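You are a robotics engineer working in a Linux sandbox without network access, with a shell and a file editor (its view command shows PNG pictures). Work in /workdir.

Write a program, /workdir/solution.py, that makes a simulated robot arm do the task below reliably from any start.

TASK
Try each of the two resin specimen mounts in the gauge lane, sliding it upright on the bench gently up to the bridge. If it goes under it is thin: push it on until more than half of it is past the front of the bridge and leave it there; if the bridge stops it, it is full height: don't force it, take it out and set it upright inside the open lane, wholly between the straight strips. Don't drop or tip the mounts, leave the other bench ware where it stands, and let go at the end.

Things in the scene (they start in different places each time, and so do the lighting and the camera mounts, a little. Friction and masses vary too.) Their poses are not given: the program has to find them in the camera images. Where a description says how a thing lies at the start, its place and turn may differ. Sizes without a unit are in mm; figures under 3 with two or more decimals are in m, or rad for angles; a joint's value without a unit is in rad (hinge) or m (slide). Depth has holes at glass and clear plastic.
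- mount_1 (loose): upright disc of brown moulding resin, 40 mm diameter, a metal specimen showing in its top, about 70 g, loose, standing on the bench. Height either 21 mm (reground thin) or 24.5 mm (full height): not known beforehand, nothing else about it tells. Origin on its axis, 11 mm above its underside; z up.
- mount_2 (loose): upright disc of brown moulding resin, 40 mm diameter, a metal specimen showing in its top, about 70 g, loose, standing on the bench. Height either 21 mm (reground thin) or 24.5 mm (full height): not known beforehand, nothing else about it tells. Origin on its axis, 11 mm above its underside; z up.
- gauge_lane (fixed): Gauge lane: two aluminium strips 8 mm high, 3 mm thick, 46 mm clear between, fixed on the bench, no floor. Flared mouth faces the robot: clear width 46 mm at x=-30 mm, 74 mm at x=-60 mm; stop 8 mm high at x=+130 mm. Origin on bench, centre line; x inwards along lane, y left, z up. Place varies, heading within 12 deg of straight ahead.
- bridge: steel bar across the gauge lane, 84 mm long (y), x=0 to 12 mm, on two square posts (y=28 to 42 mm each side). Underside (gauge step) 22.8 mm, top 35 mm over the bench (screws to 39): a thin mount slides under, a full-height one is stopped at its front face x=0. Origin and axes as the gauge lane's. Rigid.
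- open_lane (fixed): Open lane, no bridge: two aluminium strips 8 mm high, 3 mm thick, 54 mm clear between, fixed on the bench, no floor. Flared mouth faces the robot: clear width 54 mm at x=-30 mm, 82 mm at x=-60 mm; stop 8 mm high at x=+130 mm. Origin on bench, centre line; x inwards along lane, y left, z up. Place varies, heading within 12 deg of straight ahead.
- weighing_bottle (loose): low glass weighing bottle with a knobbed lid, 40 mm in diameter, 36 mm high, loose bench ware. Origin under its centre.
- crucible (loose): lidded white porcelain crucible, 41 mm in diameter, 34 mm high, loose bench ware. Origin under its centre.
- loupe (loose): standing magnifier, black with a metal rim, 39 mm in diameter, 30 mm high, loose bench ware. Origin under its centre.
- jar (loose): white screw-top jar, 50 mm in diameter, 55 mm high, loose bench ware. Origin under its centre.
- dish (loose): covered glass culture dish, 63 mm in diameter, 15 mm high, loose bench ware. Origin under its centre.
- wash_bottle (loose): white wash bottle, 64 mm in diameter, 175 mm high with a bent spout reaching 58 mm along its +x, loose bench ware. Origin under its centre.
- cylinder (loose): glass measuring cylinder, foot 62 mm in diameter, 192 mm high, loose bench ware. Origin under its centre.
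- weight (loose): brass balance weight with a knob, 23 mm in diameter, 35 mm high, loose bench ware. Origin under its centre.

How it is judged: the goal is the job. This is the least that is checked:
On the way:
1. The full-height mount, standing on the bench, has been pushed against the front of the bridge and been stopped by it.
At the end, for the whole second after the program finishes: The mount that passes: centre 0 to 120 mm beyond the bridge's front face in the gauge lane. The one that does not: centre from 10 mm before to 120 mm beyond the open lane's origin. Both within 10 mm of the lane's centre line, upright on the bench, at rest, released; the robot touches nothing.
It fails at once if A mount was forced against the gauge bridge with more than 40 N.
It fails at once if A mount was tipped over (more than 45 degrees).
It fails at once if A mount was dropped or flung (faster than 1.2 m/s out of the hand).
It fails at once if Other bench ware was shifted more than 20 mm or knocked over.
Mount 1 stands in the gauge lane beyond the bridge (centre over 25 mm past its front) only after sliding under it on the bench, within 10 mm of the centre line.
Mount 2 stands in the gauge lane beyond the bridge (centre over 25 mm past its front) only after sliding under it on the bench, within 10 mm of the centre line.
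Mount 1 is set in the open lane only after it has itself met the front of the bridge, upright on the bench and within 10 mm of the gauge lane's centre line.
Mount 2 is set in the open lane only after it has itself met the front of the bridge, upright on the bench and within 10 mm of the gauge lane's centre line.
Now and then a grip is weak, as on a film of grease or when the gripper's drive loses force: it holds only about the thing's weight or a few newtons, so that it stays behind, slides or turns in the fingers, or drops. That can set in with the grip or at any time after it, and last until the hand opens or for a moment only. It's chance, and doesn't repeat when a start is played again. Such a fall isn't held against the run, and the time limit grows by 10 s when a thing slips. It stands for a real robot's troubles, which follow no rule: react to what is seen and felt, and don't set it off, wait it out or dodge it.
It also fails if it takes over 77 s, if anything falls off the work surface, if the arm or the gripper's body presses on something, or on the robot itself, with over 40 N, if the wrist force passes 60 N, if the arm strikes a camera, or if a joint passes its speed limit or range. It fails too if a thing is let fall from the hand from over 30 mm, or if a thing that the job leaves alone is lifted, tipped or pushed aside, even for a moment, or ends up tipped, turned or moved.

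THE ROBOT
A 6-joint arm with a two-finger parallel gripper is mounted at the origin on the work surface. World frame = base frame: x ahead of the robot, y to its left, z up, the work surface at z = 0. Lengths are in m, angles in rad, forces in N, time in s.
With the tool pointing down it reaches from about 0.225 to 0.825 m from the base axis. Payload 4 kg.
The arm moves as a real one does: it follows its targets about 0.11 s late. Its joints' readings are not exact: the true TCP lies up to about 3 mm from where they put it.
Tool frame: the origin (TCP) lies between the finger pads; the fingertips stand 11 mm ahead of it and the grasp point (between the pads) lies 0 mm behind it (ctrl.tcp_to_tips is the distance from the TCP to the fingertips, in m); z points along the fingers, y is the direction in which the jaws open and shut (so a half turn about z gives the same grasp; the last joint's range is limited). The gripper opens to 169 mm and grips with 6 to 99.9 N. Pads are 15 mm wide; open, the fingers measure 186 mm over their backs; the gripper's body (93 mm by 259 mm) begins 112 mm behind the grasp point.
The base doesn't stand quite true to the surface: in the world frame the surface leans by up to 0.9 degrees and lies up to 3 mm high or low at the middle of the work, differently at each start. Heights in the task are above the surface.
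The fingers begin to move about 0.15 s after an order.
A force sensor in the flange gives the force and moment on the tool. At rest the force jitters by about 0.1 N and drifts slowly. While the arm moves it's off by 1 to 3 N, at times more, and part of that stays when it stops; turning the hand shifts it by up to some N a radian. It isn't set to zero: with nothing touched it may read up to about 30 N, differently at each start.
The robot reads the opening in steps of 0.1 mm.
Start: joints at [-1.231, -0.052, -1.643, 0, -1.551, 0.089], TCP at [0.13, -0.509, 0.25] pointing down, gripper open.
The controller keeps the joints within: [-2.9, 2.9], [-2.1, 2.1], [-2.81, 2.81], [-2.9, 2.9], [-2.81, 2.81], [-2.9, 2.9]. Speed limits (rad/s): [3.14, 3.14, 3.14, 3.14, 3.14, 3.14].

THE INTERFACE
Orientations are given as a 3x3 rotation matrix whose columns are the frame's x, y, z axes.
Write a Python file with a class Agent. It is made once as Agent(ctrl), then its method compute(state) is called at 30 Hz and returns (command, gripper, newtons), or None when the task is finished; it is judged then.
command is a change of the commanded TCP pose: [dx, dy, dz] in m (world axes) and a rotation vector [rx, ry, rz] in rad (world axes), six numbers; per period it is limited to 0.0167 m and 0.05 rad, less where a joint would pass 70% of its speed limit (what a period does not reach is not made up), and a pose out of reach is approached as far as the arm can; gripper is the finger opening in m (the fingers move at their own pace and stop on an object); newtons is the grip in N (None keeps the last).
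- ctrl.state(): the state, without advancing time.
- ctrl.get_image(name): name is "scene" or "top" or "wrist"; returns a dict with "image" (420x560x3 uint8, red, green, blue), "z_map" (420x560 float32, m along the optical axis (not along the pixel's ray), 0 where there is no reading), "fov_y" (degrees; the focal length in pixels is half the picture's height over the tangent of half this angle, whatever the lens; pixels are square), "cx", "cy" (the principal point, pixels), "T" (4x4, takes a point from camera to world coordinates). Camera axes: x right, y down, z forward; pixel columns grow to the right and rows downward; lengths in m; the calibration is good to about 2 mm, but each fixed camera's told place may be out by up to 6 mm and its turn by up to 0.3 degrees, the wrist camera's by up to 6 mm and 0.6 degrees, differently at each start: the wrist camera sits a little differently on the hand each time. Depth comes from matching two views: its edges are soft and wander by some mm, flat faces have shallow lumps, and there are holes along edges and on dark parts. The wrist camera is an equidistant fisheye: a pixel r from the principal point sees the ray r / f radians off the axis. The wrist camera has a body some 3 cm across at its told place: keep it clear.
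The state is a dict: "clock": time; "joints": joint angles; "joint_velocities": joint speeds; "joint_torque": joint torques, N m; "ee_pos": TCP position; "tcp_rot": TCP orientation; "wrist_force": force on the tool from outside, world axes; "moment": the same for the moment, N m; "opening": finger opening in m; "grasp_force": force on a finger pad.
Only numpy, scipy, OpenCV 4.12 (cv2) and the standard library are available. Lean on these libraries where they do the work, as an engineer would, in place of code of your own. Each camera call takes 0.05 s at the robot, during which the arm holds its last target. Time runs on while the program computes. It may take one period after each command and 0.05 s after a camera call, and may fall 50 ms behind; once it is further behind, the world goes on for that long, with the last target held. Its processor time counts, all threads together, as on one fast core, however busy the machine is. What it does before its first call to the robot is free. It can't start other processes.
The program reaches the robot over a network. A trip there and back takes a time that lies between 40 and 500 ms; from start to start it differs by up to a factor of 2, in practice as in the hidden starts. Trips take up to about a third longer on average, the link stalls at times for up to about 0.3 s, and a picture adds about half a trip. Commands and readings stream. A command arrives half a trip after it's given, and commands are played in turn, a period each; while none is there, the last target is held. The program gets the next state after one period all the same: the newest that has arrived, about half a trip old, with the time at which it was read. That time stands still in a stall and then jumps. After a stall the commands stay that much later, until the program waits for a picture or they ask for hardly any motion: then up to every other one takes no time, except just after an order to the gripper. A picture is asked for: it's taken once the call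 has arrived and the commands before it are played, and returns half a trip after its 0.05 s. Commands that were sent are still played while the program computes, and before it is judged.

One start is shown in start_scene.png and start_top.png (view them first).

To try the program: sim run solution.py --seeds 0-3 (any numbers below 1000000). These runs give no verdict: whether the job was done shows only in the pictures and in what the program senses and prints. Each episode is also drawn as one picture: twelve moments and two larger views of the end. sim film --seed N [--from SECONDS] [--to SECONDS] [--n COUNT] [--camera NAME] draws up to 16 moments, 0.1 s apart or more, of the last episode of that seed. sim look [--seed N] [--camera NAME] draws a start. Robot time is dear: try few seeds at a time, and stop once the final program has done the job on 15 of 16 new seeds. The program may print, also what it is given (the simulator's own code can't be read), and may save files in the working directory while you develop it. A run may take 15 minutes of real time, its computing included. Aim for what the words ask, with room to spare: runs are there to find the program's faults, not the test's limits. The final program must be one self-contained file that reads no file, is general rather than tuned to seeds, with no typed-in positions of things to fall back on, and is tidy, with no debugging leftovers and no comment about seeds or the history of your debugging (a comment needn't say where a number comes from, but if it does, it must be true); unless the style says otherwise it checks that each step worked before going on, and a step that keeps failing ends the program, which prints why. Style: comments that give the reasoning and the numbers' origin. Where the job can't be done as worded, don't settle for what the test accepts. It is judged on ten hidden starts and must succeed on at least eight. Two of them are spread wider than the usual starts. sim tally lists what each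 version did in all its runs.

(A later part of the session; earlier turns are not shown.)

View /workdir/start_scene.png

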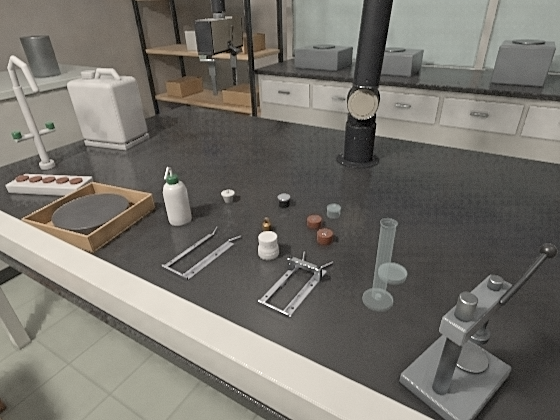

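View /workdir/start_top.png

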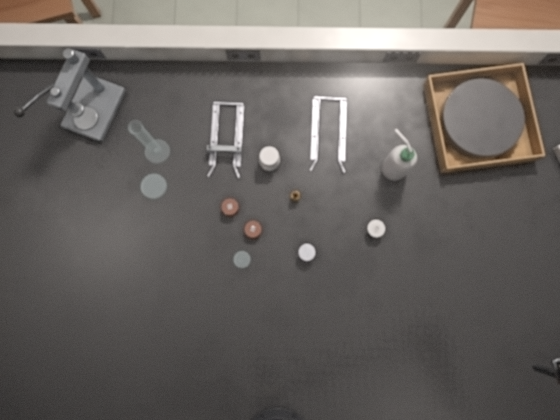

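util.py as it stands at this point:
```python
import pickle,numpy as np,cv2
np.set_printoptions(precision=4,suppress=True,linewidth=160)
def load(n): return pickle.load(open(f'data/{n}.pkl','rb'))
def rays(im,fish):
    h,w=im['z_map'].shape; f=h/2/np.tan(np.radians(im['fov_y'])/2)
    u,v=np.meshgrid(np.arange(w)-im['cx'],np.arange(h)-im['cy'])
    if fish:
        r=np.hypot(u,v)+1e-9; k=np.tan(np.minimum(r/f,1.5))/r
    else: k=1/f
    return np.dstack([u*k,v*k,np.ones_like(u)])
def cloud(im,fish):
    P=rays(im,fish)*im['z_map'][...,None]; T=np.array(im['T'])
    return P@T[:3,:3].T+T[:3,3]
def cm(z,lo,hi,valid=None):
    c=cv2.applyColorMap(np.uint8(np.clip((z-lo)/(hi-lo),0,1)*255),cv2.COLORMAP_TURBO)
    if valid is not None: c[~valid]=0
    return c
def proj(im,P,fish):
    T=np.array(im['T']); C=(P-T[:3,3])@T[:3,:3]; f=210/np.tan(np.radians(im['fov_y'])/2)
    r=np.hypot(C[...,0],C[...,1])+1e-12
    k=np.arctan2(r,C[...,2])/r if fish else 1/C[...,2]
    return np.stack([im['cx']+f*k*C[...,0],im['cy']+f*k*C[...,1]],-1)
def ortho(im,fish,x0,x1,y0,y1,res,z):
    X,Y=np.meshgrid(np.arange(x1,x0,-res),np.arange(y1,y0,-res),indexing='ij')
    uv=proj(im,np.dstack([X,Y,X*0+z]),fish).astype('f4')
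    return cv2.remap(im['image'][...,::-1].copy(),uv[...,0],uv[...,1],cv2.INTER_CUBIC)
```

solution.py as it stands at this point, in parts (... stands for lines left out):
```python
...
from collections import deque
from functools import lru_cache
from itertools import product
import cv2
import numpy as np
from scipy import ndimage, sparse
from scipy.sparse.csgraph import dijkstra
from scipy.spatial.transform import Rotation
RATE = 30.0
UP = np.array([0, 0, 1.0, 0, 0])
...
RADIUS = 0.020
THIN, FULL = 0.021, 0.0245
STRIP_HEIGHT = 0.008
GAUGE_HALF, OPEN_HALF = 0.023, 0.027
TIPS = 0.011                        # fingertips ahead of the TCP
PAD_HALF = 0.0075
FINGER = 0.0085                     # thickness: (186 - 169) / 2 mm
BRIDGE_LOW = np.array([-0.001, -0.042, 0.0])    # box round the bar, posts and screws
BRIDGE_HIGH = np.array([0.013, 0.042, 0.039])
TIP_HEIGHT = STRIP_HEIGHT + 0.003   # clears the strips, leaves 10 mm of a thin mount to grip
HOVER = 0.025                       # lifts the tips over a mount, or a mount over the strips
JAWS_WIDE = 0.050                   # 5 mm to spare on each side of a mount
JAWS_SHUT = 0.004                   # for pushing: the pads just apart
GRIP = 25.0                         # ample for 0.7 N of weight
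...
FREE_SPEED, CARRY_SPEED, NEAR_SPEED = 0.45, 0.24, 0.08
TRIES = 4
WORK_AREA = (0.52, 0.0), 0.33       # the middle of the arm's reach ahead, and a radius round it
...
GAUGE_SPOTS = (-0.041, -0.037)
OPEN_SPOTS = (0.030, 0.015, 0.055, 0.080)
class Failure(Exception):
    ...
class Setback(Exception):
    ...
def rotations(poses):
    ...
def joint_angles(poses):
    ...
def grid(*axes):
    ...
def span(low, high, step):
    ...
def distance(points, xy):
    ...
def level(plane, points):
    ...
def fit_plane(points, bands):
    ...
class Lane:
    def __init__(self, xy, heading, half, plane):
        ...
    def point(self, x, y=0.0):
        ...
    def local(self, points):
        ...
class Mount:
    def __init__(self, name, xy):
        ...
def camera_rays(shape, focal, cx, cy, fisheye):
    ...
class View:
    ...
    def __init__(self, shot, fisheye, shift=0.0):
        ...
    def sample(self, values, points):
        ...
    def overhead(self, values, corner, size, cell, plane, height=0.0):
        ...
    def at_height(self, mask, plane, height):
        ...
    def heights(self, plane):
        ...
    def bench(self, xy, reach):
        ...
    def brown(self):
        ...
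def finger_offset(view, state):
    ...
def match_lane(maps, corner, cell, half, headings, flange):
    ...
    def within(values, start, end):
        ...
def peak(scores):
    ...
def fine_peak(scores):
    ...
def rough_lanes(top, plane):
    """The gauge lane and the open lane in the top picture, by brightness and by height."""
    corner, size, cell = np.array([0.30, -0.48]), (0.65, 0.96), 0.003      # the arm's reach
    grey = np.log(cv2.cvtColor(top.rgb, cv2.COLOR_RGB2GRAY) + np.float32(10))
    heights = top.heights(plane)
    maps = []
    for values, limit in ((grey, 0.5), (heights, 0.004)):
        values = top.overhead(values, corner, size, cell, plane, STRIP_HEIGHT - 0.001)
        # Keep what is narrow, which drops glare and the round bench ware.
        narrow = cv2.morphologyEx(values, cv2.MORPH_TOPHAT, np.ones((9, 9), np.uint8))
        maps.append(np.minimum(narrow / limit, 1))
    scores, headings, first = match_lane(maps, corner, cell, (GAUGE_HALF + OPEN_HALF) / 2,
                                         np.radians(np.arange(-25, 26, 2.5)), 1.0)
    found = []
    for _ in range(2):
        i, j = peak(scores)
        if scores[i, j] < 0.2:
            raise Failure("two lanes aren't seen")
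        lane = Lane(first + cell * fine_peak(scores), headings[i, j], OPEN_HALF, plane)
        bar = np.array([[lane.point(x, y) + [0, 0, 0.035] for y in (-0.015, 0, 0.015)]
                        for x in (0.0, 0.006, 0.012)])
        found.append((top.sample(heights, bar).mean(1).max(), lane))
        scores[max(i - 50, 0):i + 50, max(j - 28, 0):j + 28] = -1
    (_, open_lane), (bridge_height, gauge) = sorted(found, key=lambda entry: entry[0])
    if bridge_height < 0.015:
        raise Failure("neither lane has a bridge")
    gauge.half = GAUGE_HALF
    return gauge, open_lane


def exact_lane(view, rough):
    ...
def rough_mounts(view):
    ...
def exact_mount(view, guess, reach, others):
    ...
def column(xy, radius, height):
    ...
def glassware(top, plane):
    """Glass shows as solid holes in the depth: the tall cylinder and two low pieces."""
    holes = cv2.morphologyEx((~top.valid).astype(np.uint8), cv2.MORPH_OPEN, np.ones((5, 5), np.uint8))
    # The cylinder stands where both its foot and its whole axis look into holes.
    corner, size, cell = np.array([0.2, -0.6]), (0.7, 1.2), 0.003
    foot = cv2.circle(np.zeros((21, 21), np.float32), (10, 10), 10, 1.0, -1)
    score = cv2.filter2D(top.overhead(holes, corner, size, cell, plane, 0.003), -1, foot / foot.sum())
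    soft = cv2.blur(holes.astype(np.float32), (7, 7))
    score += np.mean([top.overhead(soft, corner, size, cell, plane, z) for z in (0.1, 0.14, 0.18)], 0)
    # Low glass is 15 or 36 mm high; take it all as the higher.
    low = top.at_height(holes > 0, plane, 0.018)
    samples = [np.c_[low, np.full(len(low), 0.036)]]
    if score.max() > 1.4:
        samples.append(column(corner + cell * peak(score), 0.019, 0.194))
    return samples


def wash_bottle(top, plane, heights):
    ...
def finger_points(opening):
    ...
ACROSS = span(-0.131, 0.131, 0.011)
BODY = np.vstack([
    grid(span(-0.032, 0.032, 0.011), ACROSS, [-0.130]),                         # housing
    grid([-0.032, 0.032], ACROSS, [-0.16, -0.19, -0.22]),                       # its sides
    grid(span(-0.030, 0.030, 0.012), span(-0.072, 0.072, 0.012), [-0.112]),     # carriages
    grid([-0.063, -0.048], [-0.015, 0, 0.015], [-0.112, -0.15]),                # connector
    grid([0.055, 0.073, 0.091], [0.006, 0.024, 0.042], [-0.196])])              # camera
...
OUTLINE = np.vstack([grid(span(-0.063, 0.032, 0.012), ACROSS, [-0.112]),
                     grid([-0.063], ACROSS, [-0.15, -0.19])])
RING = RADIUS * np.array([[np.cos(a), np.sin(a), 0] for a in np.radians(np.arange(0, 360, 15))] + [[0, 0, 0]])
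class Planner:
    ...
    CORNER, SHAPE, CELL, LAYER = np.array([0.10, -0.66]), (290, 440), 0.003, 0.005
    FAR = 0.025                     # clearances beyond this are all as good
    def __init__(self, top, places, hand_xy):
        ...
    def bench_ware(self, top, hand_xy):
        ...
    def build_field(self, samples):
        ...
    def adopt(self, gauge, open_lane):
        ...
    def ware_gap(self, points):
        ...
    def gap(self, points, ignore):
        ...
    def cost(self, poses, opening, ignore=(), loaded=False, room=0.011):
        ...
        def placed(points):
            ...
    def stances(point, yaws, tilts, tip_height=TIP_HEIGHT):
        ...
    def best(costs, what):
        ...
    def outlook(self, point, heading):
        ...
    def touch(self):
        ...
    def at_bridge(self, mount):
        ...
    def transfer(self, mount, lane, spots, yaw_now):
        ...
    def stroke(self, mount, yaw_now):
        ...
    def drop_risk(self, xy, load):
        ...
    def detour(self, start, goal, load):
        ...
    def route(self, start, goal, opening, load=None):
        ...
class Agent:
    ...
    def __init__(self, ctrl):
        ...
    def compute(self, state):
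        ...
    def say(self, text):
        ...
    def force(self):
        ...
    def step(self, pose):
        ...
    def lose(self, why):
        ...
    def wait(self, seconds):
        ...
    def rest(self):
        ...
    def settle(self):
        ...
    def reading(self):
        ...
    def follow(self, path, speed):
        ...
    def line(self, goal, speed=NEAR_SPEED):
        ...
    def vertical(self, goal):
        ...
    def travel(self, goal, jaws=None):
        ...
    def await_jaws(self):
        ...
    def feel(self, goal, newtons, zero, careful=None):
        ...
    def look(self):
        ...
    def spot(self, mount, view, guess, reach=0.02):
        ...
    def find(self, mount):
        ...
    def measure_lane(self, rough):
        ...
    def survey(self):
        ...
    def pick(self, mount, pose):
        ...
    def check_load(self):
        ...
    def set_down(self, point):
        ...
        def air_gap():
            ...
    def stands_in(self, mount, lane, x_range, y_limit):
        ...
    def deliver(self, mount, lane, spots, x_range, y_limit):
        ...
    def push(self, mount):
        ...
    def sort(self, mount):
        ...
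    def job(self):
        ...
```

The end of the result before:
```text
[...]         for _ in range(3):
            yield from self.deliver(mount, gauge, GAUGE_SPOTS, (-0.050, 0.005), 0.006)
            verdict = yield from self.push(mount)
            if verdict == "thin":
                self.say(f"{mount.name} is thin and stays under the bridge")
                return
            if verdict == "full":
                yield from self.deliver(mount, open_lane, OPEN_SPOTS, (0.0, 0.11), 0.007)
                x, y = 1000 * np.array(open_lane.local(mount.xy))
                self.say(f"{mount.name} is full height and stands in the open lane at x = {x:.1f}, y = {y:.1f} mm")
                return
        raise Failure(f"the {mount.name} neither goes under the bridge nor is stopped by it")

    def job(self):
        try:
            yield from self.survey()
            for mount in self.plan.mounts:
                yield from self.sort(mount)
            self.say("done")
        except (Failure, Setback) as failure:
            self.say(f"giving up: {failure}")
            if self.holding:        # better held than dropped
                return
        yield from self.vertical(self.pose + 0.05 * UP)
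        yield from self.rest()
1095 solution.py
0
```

```bash
cd /workdir; sed -n '1,/^# -* the job/p' solution.py | grep -n -E '^(def|class|    def|@)' ; sed -n '/^class Planner/,/^# -* the job/p' solution.py
```

```text
58:class Failure(Exception):
62:class Setback(Exception):
68:def rotations(poses):
77:def joint_angles(poses):
97:def grid(*axes):
101:def span(low, high, step):
105:def distance(points, xy):
109:def level(plane, points):
114:def fit_plane(points, bands):
125:class Lane:
126:    def __init__(self, xy, heading, half, plane):
131:    def point(self, x, y=0.0):
136:    def local(self, points):
141:class Mount:
142:    def __init__(self, name, xy):
152:@lru_cache
153:def camera_rays(shape, focal, cx, cy, fisheye):
161:class View:
164:    def __init__(self, shot, fisheye, shift=0.0):
174:    def sample(self, values, points):
182:    def overhead(self, values, corner, size, cell, plane, height=0.0):
188:    def at_height(self, mask, plane, height):
195:    def heights(self, plane):
198:    def bench(self, xy, reach):
208:    def brown(self):
214:def finger_offset(view, state):
236:def match_lane(maps, corner, cell, half, headings, flange):
249:    def within(values, start, end):
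265:def peak(scores):
269:def fine_peak(scores):
276:def rough_lanes(top, plane):
306:def exact_lane(view, rough):
322:def rough_mounts(view):
346:def exact_mount(view, guess, reach, others):
374:def column(xy, radius, height):
381:def glassware(top, plane):
398:def wash_bottle(top, plane, heights):
425:@lru_cache
426:def finger_points(opening):
451:class Planner:
457:    def __init__(self, top, places, hand_xy):
466:    def bench_ware(self, top, hand_xy):
480:    def build_field(self, samples):
495:    def adopt(self, gauge, open_lane):
504:    def ware_gap(self, points):
511:    def gap(self, points, ignore):
519:    def cost(self, poses, opening, ignore=(), loaded=False, room=0.011):
540:    def stances(point, yaws, tilts, tip_height=TIP_HEIGHT):
549:    def best(costs, what):
554:    def outlook(self, point, heading):
561:    def touch(self):
568:    def at_bridge(self, mount):
571:    def transfer(self, mount, lane, spots, yaw_now):
601:    def stroke(self, mount, yaw_now):
626:    def drop_risk(self, xy, load):
636:    def detour(self, start, goal, load):
657:    def route(self, start, goal, opening, load=None):
class Planner:
    """Knows what stands where, and rates hand poses and routes by their clearance."""

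    CORNER, SHAPE, CELL, LAYER = np.array([0.10, -0.66]), (290, 440), 0.003, 0.005
    FAR = 0.025                     # clearances beyond this are all as good

    def __init__(self, top, places, hand_xy):
        self.plane = top.bench(*WORK_AREA)
        self.gauge, self.open = rough_lanes(top, self.plane)
        # The mount nearer the mouth goes first, as it could be in the other's way.
        places = sorted(places, key=lambda xy: distance(self.gauge.point(-0.06), xy))
        self.mounts = [Mount(name, xy) for name, xy in zip(("first mount", "second mount"), places)]
        self.corner = self.CORNER.copy()
        self.build_field(self.bench_ware(top, hand_xy))

    def bench_ware(self, top, hand_xy):
        """(x, y, height) samples of all but the hand, the mounts and the bridge."""
        heights = top.heights(self.plane)
        raised = cv2.morphologyEx((heights > 0.013).astype(np.uint8), cv2.MORPH_OPEN, np.ones((2, 2), np.uint8)) > 0
        seen = np.c_[top.points[raised][:, :2], heights[raised]]
        x, y = self.gauge.local(seen)
        known = (np.abs(x - 0.006) < 0.018) & (np.abs(y) < 0.050) & (seen[:, 2] < 0.045)
        known |= distance(seen, hand_xy) < 0.2
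        for mount in self.mounts:
            known |= (distance(seen, mount.xy) < RADIUS + 0.008) & (seen[:, 2] < 0.032)
        # Soft depth edges round off the tops of small things.
        seen[:, 2] += 0.004
        return np.vstack([seen[~known]] + glassware(top, self.plane) + wash_bottle(top, self.plane, heights))

    def build_field(self, samples):
        """Distance to the nearest obstacle on a grid [height, x, y]."""
        cells = np.rint((samples[:, :2] - self.corner) / self.CELL).astype(int)
        inside = ((cells >= 0) & (cells < self.SHAPE)).all(1)
        tops = np.zeros(self.SHAPE, np.float32)
        np.maximum.at(tops, tuple(cells[inside].T), samples[inside, 2])
        tops = cv2.morphologyEx(tops, cv2.MORPH_CLOSE, np.ones((3, 3), np.uint8))
        flat = np.array([cv2.distanceTransform((tops <= max(z - self.LAYER / 2, 0)).astype(np.uint8), cv2.DIST_L2, 3)
                         for z in np.arange(0, 0.28, self.LAYER)])
        flat = np.square(np.minimum(flat, 20) * self.CELL)
        field = flat.copy()
        for k in range(1, round(self.FAR / self.LAYER)):
            np.minimum(field[k:], flat[:-k] + (k * self.LAYER) ** 2, out=field[k:])
        self.field = np.sqrt(field)

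    def adopt(self, gauge, open_lane):
        """Take the wrist camera's lanes and move the top camera's layout to agree with them."""
        shift = (gauge.point(0.03) - self.gauge.point(0.03) + open_lane.point(0.03) - self.open.point(0.03)) / 2
        self.gauge, self.open = gauge, open_lane
        self.corner = self.corner + shift[:2]
        self.plane = self.plane + [0, 0, shift[2]]
        for mount in self.mounts:
            mount.xy = mount.xy + shift[:2]

    def ware_gap(self, points):
        """Distance to the bench ware from points given as x, y, height."""
        index = (points - np.append(self.corner, 0)) / [self.CELL, self.CELL, self.LAYER] + 0.5
        index = index.astype(np.int32)
        cells = np.ravel_multi_index((index[..., 2], index[..., 0], index[..., 1]), self.field.shape, mode="clip")
        return self.field.take(cells)

    def gap(self, points, ignore):
        """Distance to the bench ware, the bridge or a mount not in `ignore`."""
        local = np.stack([*self.gauge.local(points), points[..., 2]], -1)
        gaps = [self.ware_gap(points), np.linalg.norm(local - np.clip(local, BRIDGE_LOW, BRIDGE_HIGH), axis=-1)]
        gaps += [np.hypot(np.maximum(distance(points, mount.xy) - RADIUS, 0), np.maximum(points[..., 2] - FULL, 0))
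                 for mount in self.mounts if mount not in ignore]
        return np.min(gaps, 0)

    def cost(self, poses, opening, ignore=(), loaded=False, room=0.011):
        """0 for a pose with ample room, about 1 for a tight one, infinite for a collision."""
        axes = rotations(poses)
        origins = np.c_[poses[:, :2], poses[:, 2] - level(self.plane, poses)][:, None]

        def placed(points):
            return origins + points @ axes.transpose(0, 2, 1)

        low = placed(finger_points(opening))
        if loaded:      # the underside of a carried mount, allowing for 8 mm of slip
            low = np.concatenate([low, origins + RING - [0, 0, TIPS + TIP_HEIGHT + 0.008]], 1)
        fingers = self.gap(low, ignore).min(1)
        body, outline = (self.ware_gap(placed(points)).min(1) for points in (BODY, OUTLINE))
        cost = (np.maximum(1 - fingers / room, 0) ** 2 * 2 + np.maximum(1 - body / 0.022, 0) ** 2 * 3
                + np.maximum(1 - outline / 0.012, 0) ** 2)
        # Keep off the joints' limits, the stretched elbow and the straight wrist.
        joints = np.abs(joint_angles(poses))
        possible = (joints[:, 2:] > [0.7, -1, 0.3, -1]).all(1) & (joints[:, 2:] < [2.7, 1.2, 2.5, 2.7]).all(1)
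        return np.where(possible & (fingers > 0.002) & (body > 0.004), cost, np.inf)

    @staticmethod
    def stances(point, yaws, tilts, tip_height=TIP_HEIGHT):
        """Poses with the pads' lowest 10 mm over a bench point, their lowest corner at tip_height."""
        angles = grid(yaws, tilts)
        poses = np.c_[np.tile(point, (len(angles), 1)), angles]
        poses[:, 2] += tip_height + 0.005 * np.cos(poses[:, 4]) + PAD_HALF * np.abs(np.sin(poses[:, 4]))
        poses[:, :3] -= (TIPS - 0.005) * rotations(poses)[:, :, 2]
        return poses

    @staticmethod
    def best(costs, what):
        if not np.isfinite(costs.min()):
            raise Failure(f"no room for the hand to {what}")
        return np.unravel_index(np.argmin(costs), costs.shape)

    def outlook(self, point, heading):
        """An upright pose that puts the wrist camera roughly over a point."""
        poses = np.array([[point[0] - 0.06 * np.cos(yaw), point[1] - 0.06 * np.sin(yaw), z, yaw, 0]
                          for z, yaw in product((0.09, 0.11, 0.14, 0.2), heading + np.array([0, -0.5, 0.5]))])
        costs = self.cost(poses, JAWS_WIDE) + 2 * poses[:, 2] + 0.3 * np.abs(poses[:, 3] - heading)
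        return poses[self.best(costs, "look")]

    def touch(self):
        """A pose with the shut fingertips on the bench inside the open lane, which is always bare."""
        yaws = self.open.heading + np.radians(np.arange(-90, 91, 15))
        poses = np.vstack([self.stances(self.open.point(x), yaws, [0], 0) for x in (0.0, -0.03, 0.04, 0.08)])
        costs = self.cost(poses, JAWS_SHUT) + 0.1 * np.abs(poses[:, 3] - self.open.heading)
        return poses[self.best(costs, "touch the bench")]

    def at_bridge(self, mount):
        return distance(self.gauge.point(-RADIUS), mount.xy) < 0.006

    def transfer(self, mount, lane, spots, yaw_now):
        """Poses to grip a mount and to set it down, and the spot where it then stands.

        The tilt is the same in both, which keeps the mount upright; the yaw is free.
        """
        tilts = np.radians([0, 6, -6, 12, -12, 18, -18, 24, -24, 29, 34])
        pick_yaws = self.gauge.heading + np.radians(np.arange(-180, 181, 5))
        place_yaws = lane.heading + np.radians(np.arange(-180, 181, 15))
        picks = self.stances(np.append(mount.xy, level(self.plane, mount.xy)), pick_yaws, tilts)
        set_back = np.zeros(len(picks))
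        if self.at_bridge(mount):
            # Gripping with the pads' front half keeps the fingers further from the bridge,
            # which lets the hand turn further away from tall ware beside the lane.
            picks = picks[np.abs(picks[:, 3] - self.gauge.heading) < np.radians(35)]
            set_back = np.repeat([0, 0.0035], len(picks))
            picks = np.tile(picks, (2, 1))
            picks[:, :2] -= set_back[:, None] * np.c_[np.cos(picks[:, 3]), np.sin(picks[:, 3])]
        places = np.vstack([self.stances(lane.point(x), place_yaws, tilts) for x in spots])
        pick_cost = (self.cost(picks, JAWS_WIDE, [mount]) + 0.02 * np.abs(picks[:, 3] - yaw_now)
                     + 0.5 * np.abs(picks[:, 4]) + 15 * set_back)
        place_cost = (self.cost(places, JAWS_WIDE, [mount], loaded=True) + 0.04 * np.abs(places[:, 3] - lane.heading)
                      + 0.03 * np.repeat(np.arange(len(spots)), len(places) // len(spots)))
        # Better still if the hand can come in low along the lane, turned as it is.
        entry = places + np.r_[-0.07 * lane.ahead, HOVER, 0, 0]
        place_cost += 0.15 * np.minimum(self.cost(entry, JAWS_WIDE, [mount]), 1)
        costs = pick_cost[:, None] + place_cost + 0.03 * np.abs(picks[:, None, 3] - places[:, 3])
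        costs[picks[:, None, 4] != places[:, 4]] = np.inf
        i, j = self.best(costs, f"move the {mount.name}")
        return picks[i], places[j], lane.point(spots[j * len(spots) // len(places)])

    def stroke(self, mount, yaw_now):
        """Poses of the push: behind the mount, where it would meet the bridge, and the end."""
        lane = self.gauge
        rear = lane.local(mount.xy)[0] - RADIUS
        turns = np.radians([0, -15, 15, -30, 30, -60, 60, -75, 75, -90, 90, -105, 105])
        strokes, costs = [], []
        for pose in self.stances(lane.point(0), lane.heading + turns, np.radians([0, 10, -10, 20, -20])):
            points = pose[:3] + finger_points(JAWS_SHUT) @ rotations(pose).T
            (x, y), z = lane.local(points), points[:, 2] - level(lane.plane, points)
            lead, nose = x[z < THIN].max(), x[z < BRIDGE_HIGH[2] + 0.003].max()
            # The part that touches the mount runs along the centre line and stops
            # with the fingers 6 mm short of the bridge: the centre is then up to 14 mm past.
            aside = y[(z < THIN) & (x > lead - 0.0005)].mean()
            centre_past = RADIUS - 0.006 - (nose - lead)
            if centre_past > 0.007:
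                stops = (rear - 0.006 - lead, -2 * RADIUS - lead, -0.006 - nose)
                strokes.append([pose + np.r_[lane.point(s, -aside) - lane.point(0), 0, 0] for s in stops])
                # A flat face pushes straighter than a corner.
                costs.append(0.15 * abs(np.sin(2 * (pose[3] - lane.heading))) + 0.3 * abs(pose[4])
                             + 0.15 * abs(pose[3] - yaw_now))
        strokes = np.array(strokes)
        ahead = [other for other in self.mounts if distance(lane.point(0), other.xy) < 0.06]    # these give way
        costs = costs + self.cost(strokes.reshape(-1, 5), JAWS_SHUT, ahead).reshape(-1, 3).max(1)
        return strokes[self.best(costs, f"push the {mount.name}")]

    def drop_risk(self, xy, load):
        """0 where a mount that slipped would land on bare bench, 1 or more over ware."""
        ground = np.c_[xy, np.zeros(len(xy))]
        risk = np.clip((0.048 - self.gap(ground, [load])) / 0.015, 0, 2)
        for lane in (self.gauge, self.open):
            x, y = lane.local(ground)
            half = 0.006 + np.maximum(-0.03 - x, 0) / 2     # room for its centre between the strips
            risk += 0.5 * ((x > -0.08) & (x < 0.155) & (np.abs(y) < 0.06) & ((np.abs(y) > half) | (x > 0.1)))
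        return risk

    def detour(self, start, goal, load):
        """A smooth track over as much bare bench as possible, by Dijkstra on a 7 mm grid."""
        low, high = np.minimum(start, goal) - 0.13, np.maximum(start, goal) + 0.13
        xs, ys = span(max(low[0], 0.26), high[0], 0.007), span(low[1], high[1], 0.007)
        nodes, index = grid(xs, ys), np.arange(len(xs) * len(ys)).reshape(len(xs), len(ys))
        toll = 1 + 6 * self.drop_risk(nodes, load)
        links = [(index[:-1], index[1:]), (index[:, :-1], index[:, 1:]),
                 (index[:-1, :-1], index[1:, 1:]), (index[:-1, 1:], index[1:, :-1])]
        a, b = (np.concatenate([link[end].ravel() for link in links]) for end in (0, 1))
        weights = (toll[a] + toll[b]) * np.linalg.norm(nodes[a] - nodes[b], axis=1)
        graph = sparse.csr_matrix((weights, (a, b)), shape=(len(nodes),) * 2)
        first, last = (np.argmin(distance(nodes, xy)) for xy in (start, goal))
        towards = dijkstra(graph, directed=False, indices=last, return_predecessors=True)[1]
        chain = [first]
        while chain[-1] != last:
            chain.append(towards[chain[-1]])
        track = np.vstack([start, nodes[chain[1:-1]], goal])
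        # Mirroring through the end points keeps them in place under the smoothing.
        padded = np.pad(track, ((10, 10), (0, 0)), "reflect", reflect_type="odd")
        return ndimage.gaussian_filter1d(padded, 2.5, axis=0)[10:-10]

    def route(self, start, goal, opening, load=None):
        """The path between the vertical moves at either end: low and short if there's room.

        Obstacles are solid downwards, so rising from a clear pose is always clear.
        """
        tracks = [np.array([start[:2], goal[:2]])]
        way = goal[:2] - start[:2]
        if np.hypot(*way) > 0.06:
            t = np.linspace(0, 1, 30)[:, None]
            aside = 4 * t * (1 - t) * np.array([-way[1], way[0]]) / np.hypot(*way)
            tracks += [start[:2] + t * way + bow * aside for bow in (-0.05, 0.05)]
            if load:
                tracks.append(self.detour(start[:2], goal[:2], load))
        options = []
        for track in tracks:
            along = np.r_[0, np.cumsum(np.linalg.norm(np.diff(track, axis=0), axis=1) + 1e-9)]
            # Samples so close that no point of the hand moves over 10 mm between them.
            sweep = along[-1] + 0.13 * np.abs(goal[3:] - start[3:]).sum() + 0.01
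            t = span(0, 1, 0.01 / sweep)
            between = np.minimum(np.minimum(t, 1 - t) * sweep / 0.025, 1)    # tight ends are a given
            xy = np.transpose([np.interp(t * along[-1], along, track[:, i]) for i in (0, 1)])
            effort = along[-1] * (0.5 + (4 * self.drop_risk(xy, load).mean() if load else 0))
            for height in (TIPS + TIP_HEIGHT + HOVER, 0.065, 0.085, 0.11, 0.14, 0.19, 0.25):
                ends = np.array([start, goal])
                ends[:, 2] = np.maximum(ends[:, 2], level(self.plane, ends) + height)
                path = ends[0] + t[:, None] * (ends[1] - ends[0])
                path[:, :2] = xy
                options.append((effort + (5 if load else 2) * height, path, between))
        best, least = None, np.inf
        for effort, path, between in sorted(options, key=lambda option: option[0]):
            if effort >= least:
                break
            for every in (5, 1):        # a coarse pass turns most paths down cheaply
                # More room is asked for in motion, as the arm lags and cuts corners.
                costs = self.cost(path[::every], opening, [load], loaded=load is not None, room=0.016)
                if np.isinf(costs).any():
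                    break
                total = effort + (costs * between[::every]).max() + 2 * costs.sum() / len(path)
                if total >= least:
                    break
            else:
                best, least = path, total
        if best is None:
            raise Failure("no clear route for the hand")
        return best


# ------------------------------------------------------------------- the job
```

```bash
cd /workdir; python3 - <<'E'
s=open('solution.py').read()
a="""    if score.max() > 1.4:
        samples.append(column(corner + cell * peak(score), 0.019, 0.194))
"""
assert a in s
s=s.replace(a,"""    # The dish can pass this test when it lines up with the cylinder; then both count as tall.
    for _ in range(2):
        if score.max() > 1.6:
            i, j = peak(score)
            samples.append(column(corner + cell * np.array([i, j]), 0.019, 0.194))
            cv2.circle(score, (int(j), int(i)), 16, 0, -1)
""")
s=s.replace("""        if score.max() > 1.6:""","""        if score.max() > 1.6:       # of 2 for a perfect fit""")
open('solution.py','w').write(s)
open('tmp_s.py','w').write(s.replace("        if score.max() > 1.6:","        print(round(float(score.max()),2),end=' ')\n        if score.max() > 1.6:").replace("        if scores[i, j] < 0.2:","        print('L%.2f'%scores[i,j],end=' ')\n        if scores[i, j] < 0.2:"))
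from util import *
import tmp_s as S
for i in range(24):
  top=S.View(load(f's{i}')['top'],False);pl=top.bench(*S.WORK_AREA);S.glassware(top,pl);S.rough_lanes(top,pl);print(end='| ')
E
echo; sim run solution.py --seeds 200-203 | tee f1.txt
```

```text
1.99 1.42 L0.54 L0.51 | 1.99 1.38 L0.54 L0.51 | 1.99 1.43 L0.55 L0.49 | 1.99 1.29 L0.55 L0.49 | 1.98 1.45 L0.51 L0.50 | 1.99 1.36 L0.54 L0.50 | 1.99 1.45 L0.53 L0.51 | 1.99 1.42 L0.56 L0.50 | 1.99 1.46 L0.53 L0.47 | 2.0 1.35 L0.53 L0.48 | 1.99 1.44 L0.56 L0.51 | 1.98 1.44 L0.54 L0.49 | 1.99 1.39 L0.51 L0.48 | 1.99 1.45 L0.53 L0.49 | 1.99 1.44 L0.54 L0.48 | 1.99 1.32 L0.54 L0.51 | 1.99 1.39 L0.52 L0.50 | 1.99 1.44 L0.53 L0.51 | 1.99 1.45 L0.54 L0.49 | 1.99 1.32 L0.53 L0.49 | 1.99 1.45 L0.54 L0.51 | 1.99 1.43 L0.53 L0.49 | 1.99 1.39 L0.54 L0.48 | 1.99 1.45 L0.54 L0.49 | 
seed 200: ran (58.27 s, 2.44 s of it while the program computed)
  peaks (forces smoothed over 0.04 s; joint_speed as a share of its limit): {'wrist_N': 12.21, 'joint_speed': 0.46}
  printed:
     10.0 s  lanes measured; wrist camera corrected by [ 0.2  1.7 -1.1] mm
     27.0 s  first mount: pushed to x = -19.0, y = 0.6 mm with 10.2 N at the end
     38.5 s  first mount is full height and stands in the open lane at x = 30.1, y = 0.0 mm
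     55.6 s  second mount: pushed to x = 13.5, y = 0.5 mm with 0.5 N at the end
     55.6 s  second mount is thin and stays under the bridge
     55.6 s  done
seed 201: ran (59.52 s, 1.61 s of it while the program computed)
  peaks (forces smoothed over 0.04 s; joint_speed as a share of its limit): {'wrist_N': 12.73, 'joint_speed': 0.33}
  printed:
      9.3 s  lanes measured; wrist camera corrected by [ 1.6  1.2 -0.8] mm
     26.5 s  first mount: pushed to x = 14.4, y = -0.9 mm with 0.9 N at the end
     26.5 s  first mount is thin and stays under the bridge
     43.5 s  second mount: pushed to x = -18.7, y = -0.9 mm with 10.9 N at the end
     56.8 s  second mount is full height and stands in the open lane at x = 30.4, y = -0.9 mm
     56.8 s  done
seed 202: ran (55.73 s, 1.86 s of it while the program computed)
  peaks (forces smoothed over 0.04 s; joint_speed as a share of its limit): {'wrist_N': 13.4, 'joint_speed': 0.37}
  printed:
      9.6 s  lanes measured; wrist camera corrected by [ 5.9  2.5 -1.9] mm
     24.8 s  first mount: pushed to x = -19.1, y = -0.7 mm with 10.9 N at the end
     35.4 s  first mount is full height and stands in the open lane at x = 31.2, y = -0.4 mm
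     53.2 s  second mount: pushed to x = 13.3, y = -0.7 mm with 0.4 N at the end
     53.2 s  second mount is thin and stays under the bridge
     53.2 s  done
seed 203: ran (66.27 s, 2.81 s of it while the program computed)
  peaks (forces smoothed over 0.04 s; joint_speed as a share of its limit): {'wrist_N': 21.92, 'joint_speed': 0.4}
  printed:
     10.8 s  lanes measured; wrist camera corrected by [ 2.4 -0.8 -4.3] mm
     16.9 s  first mount: it slipped out of the fingers
     33.9 s  first mount: pushed to x = -19.5, y = 1.2 mm with 11.3 N at the end
     44.9 s  first mount is full height and stands in the open lane at x = 32.2, y = -0.1 mm
     63.6 s  second mount: pushed to x = 13.4, y = 0.1 mm with 0.5 N at the end
     63.6 s  second mount is thin and stays under the bridge
     63.6 s  done
seed 200 drawn, picture: /workdir/pics/film_37_200.png
seed 201 drawn, picture: /workdir/pics/film_37_201.png
seed 202 drawn, picture: /workdir/pics/film_37_202.png
seed 203 drawn, picture: /workdir/pics/film_37_203.png
4 run
```

```bash
cd /workdir; md5sum solution.py; cat > chk.py <<'E'
import cv2,numpy as np,sys,glob,subprocess,re
o=[]
for s in range(int(sys.argv[1]),int(sys.argv[2])+1):
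    f=cv2.imread(sorted(glob.glob(f'pics/film_*_{s}.png'))[-1])
    p=re.search(r'/\S+png',subprocess.run(f'sim look --seed {s} --camera top',shell=True,capture_output=True,text=True).stdout)[0]
    a=cv2.resize(cv2.imread(p),(600,450));b=f[675:1125,600:1200]
    c=lambda x:cv2.resize(x[70:330,100:500],(480,312))
    r=np.hstack([c(a),c(b),c(np.dstack([cv2.cvtColor(x,6) for x in(a,a,b)])),cv2.resize(f[675:980,60:540],(480,312))]);cv2.putText(r,str(s),(5,20),0,.7,(0,255,255),2);o.append(r)
cv2.imwrite(sys.argv[3],np.vstack(o))
E
python3 chk.py 200 203 m.png; sim run solution.py --seeds 204-209 | grep -v -E 'drawn|lanes measured' | tee f2.txt;  python3 chk.py 204 209 m2.png
```

View /workdir/m.png

View /workdir/m2.png

```text
eb22133f02339e27c08aefb5beae1457  solution.py
seed 204: ran (59.97 s, 2.53 s of it while the program computed)
  peaks (forces smoothed over 0.04 s; joint_speed as a share of its limit): {'wrist_N': 14.99, 'joint_speed': 0.36}
  printed:
     28.1 s  first mount: pushed to x = 13.3, y = 0.5 mm with 0.2 N at the end
     28.1 s  first mount is thin and stays under the bridge
     45.4 s  second mount: pushed to x = -18.4, y = 0.7 mm with 10.9 N at the end
     57.3 s  second mount is full height and stands in the open lane at x = 30.3, y = 0.0 mm
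     57.3 s  done
seed 205: ran (21.32 s, 1.24 s of it while the program computed)
  peaks (forces smoothed over 0.04 s; joint_speed as a share of its limit): {'wrist_N': 11.6, 'joint_speed': 0.33}
  printed:
     18.8 s  giving up: no room for the hand to push the first mount
seed 206: ran (57.0 s, 2.64 s of it while the program computed)
  peaks (forces smoothed over 0.04 s; joint_speed as a share of its limit): {'wrist_N': 14.32, 'joint_speed': 0.42}
  printed:
     27.3 s  first mount: pushed to x = 14.0, y = 0.7 mm with 0.4 N at the end
     27.3 s  first mount is thin and stays under the bridge
     42.7 s  second mount: pushed to x = -18.9, y = 0.4 mm with 11.3 N at the end
     54.4 s  second mount is full height and stands in the open lane at x = 29.6, y = -0.3 mm
     54.4 s  done
seed 207: ran (58.54 s, 1.82 s of it while the program computed)
  peaks (forces smoothed over 0.04 s; joint_speed as a share of its limit): {'wrist_N': 18.19, 'joint_speed': 0.36}
  printed:
     25.6 s  first mount: pushed to x = -18.7, y = -0.4 mm with 10.8 N at the end
     37.7 s  first mount is full height and stands in the open lane at x = 31.2, y = -0.3 mm
     55.9 s  second mount: pushed to x = 13.6, y = -0.7 mm with 0.5 N at the end
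     55.9 s  second mount is thin and stays under the bridge
     55.9 s  done
seed 208: ran (67.43 s, 2.62 s of it while the program computed)
  peaks (forces smoothed over 0.04 s; joint_speed as a share of its limit): {'wrist_N': 17.52, 'joint_speed': 0.37}
  printed:
     32.3 s  first mount: pushed to x = 10.3, y = -1.7 mm with 0.6 N at the end
     32.3 s  first mount is thin and stays under the bridge
     52.3 s  second mount: pushed to x = -19.2, y = -0.3 mm with 10.7 N at the end
     64.5 s  second mount is full height and stands in the open lane at x = 30.8, y = -0.7 mm
     64.5 s  done
seed 209: ran (56.98 s, 0.77 s of it while the program computed)
  peaks (forces smoothed over 0.04 s; joint_speed as a share of its limit): {'wrist_N': 15.53, 'joint_speed': 0.3}
  printed:
     25.7 s  first mount: pushed to x = 13.6, y = 0.4 mm with 0.3 N at the end
     25.7 s  first mount is thin and stays under the bridge
     42.6 s  second mount: pushed to x = -19.0, y = 0.5 mm with 11.6 N at the end
     54.5 s  second mount is full height and stands in the open lane at x = 31.6, y = -0.7 mm
     54.5 s  done
6 run
```

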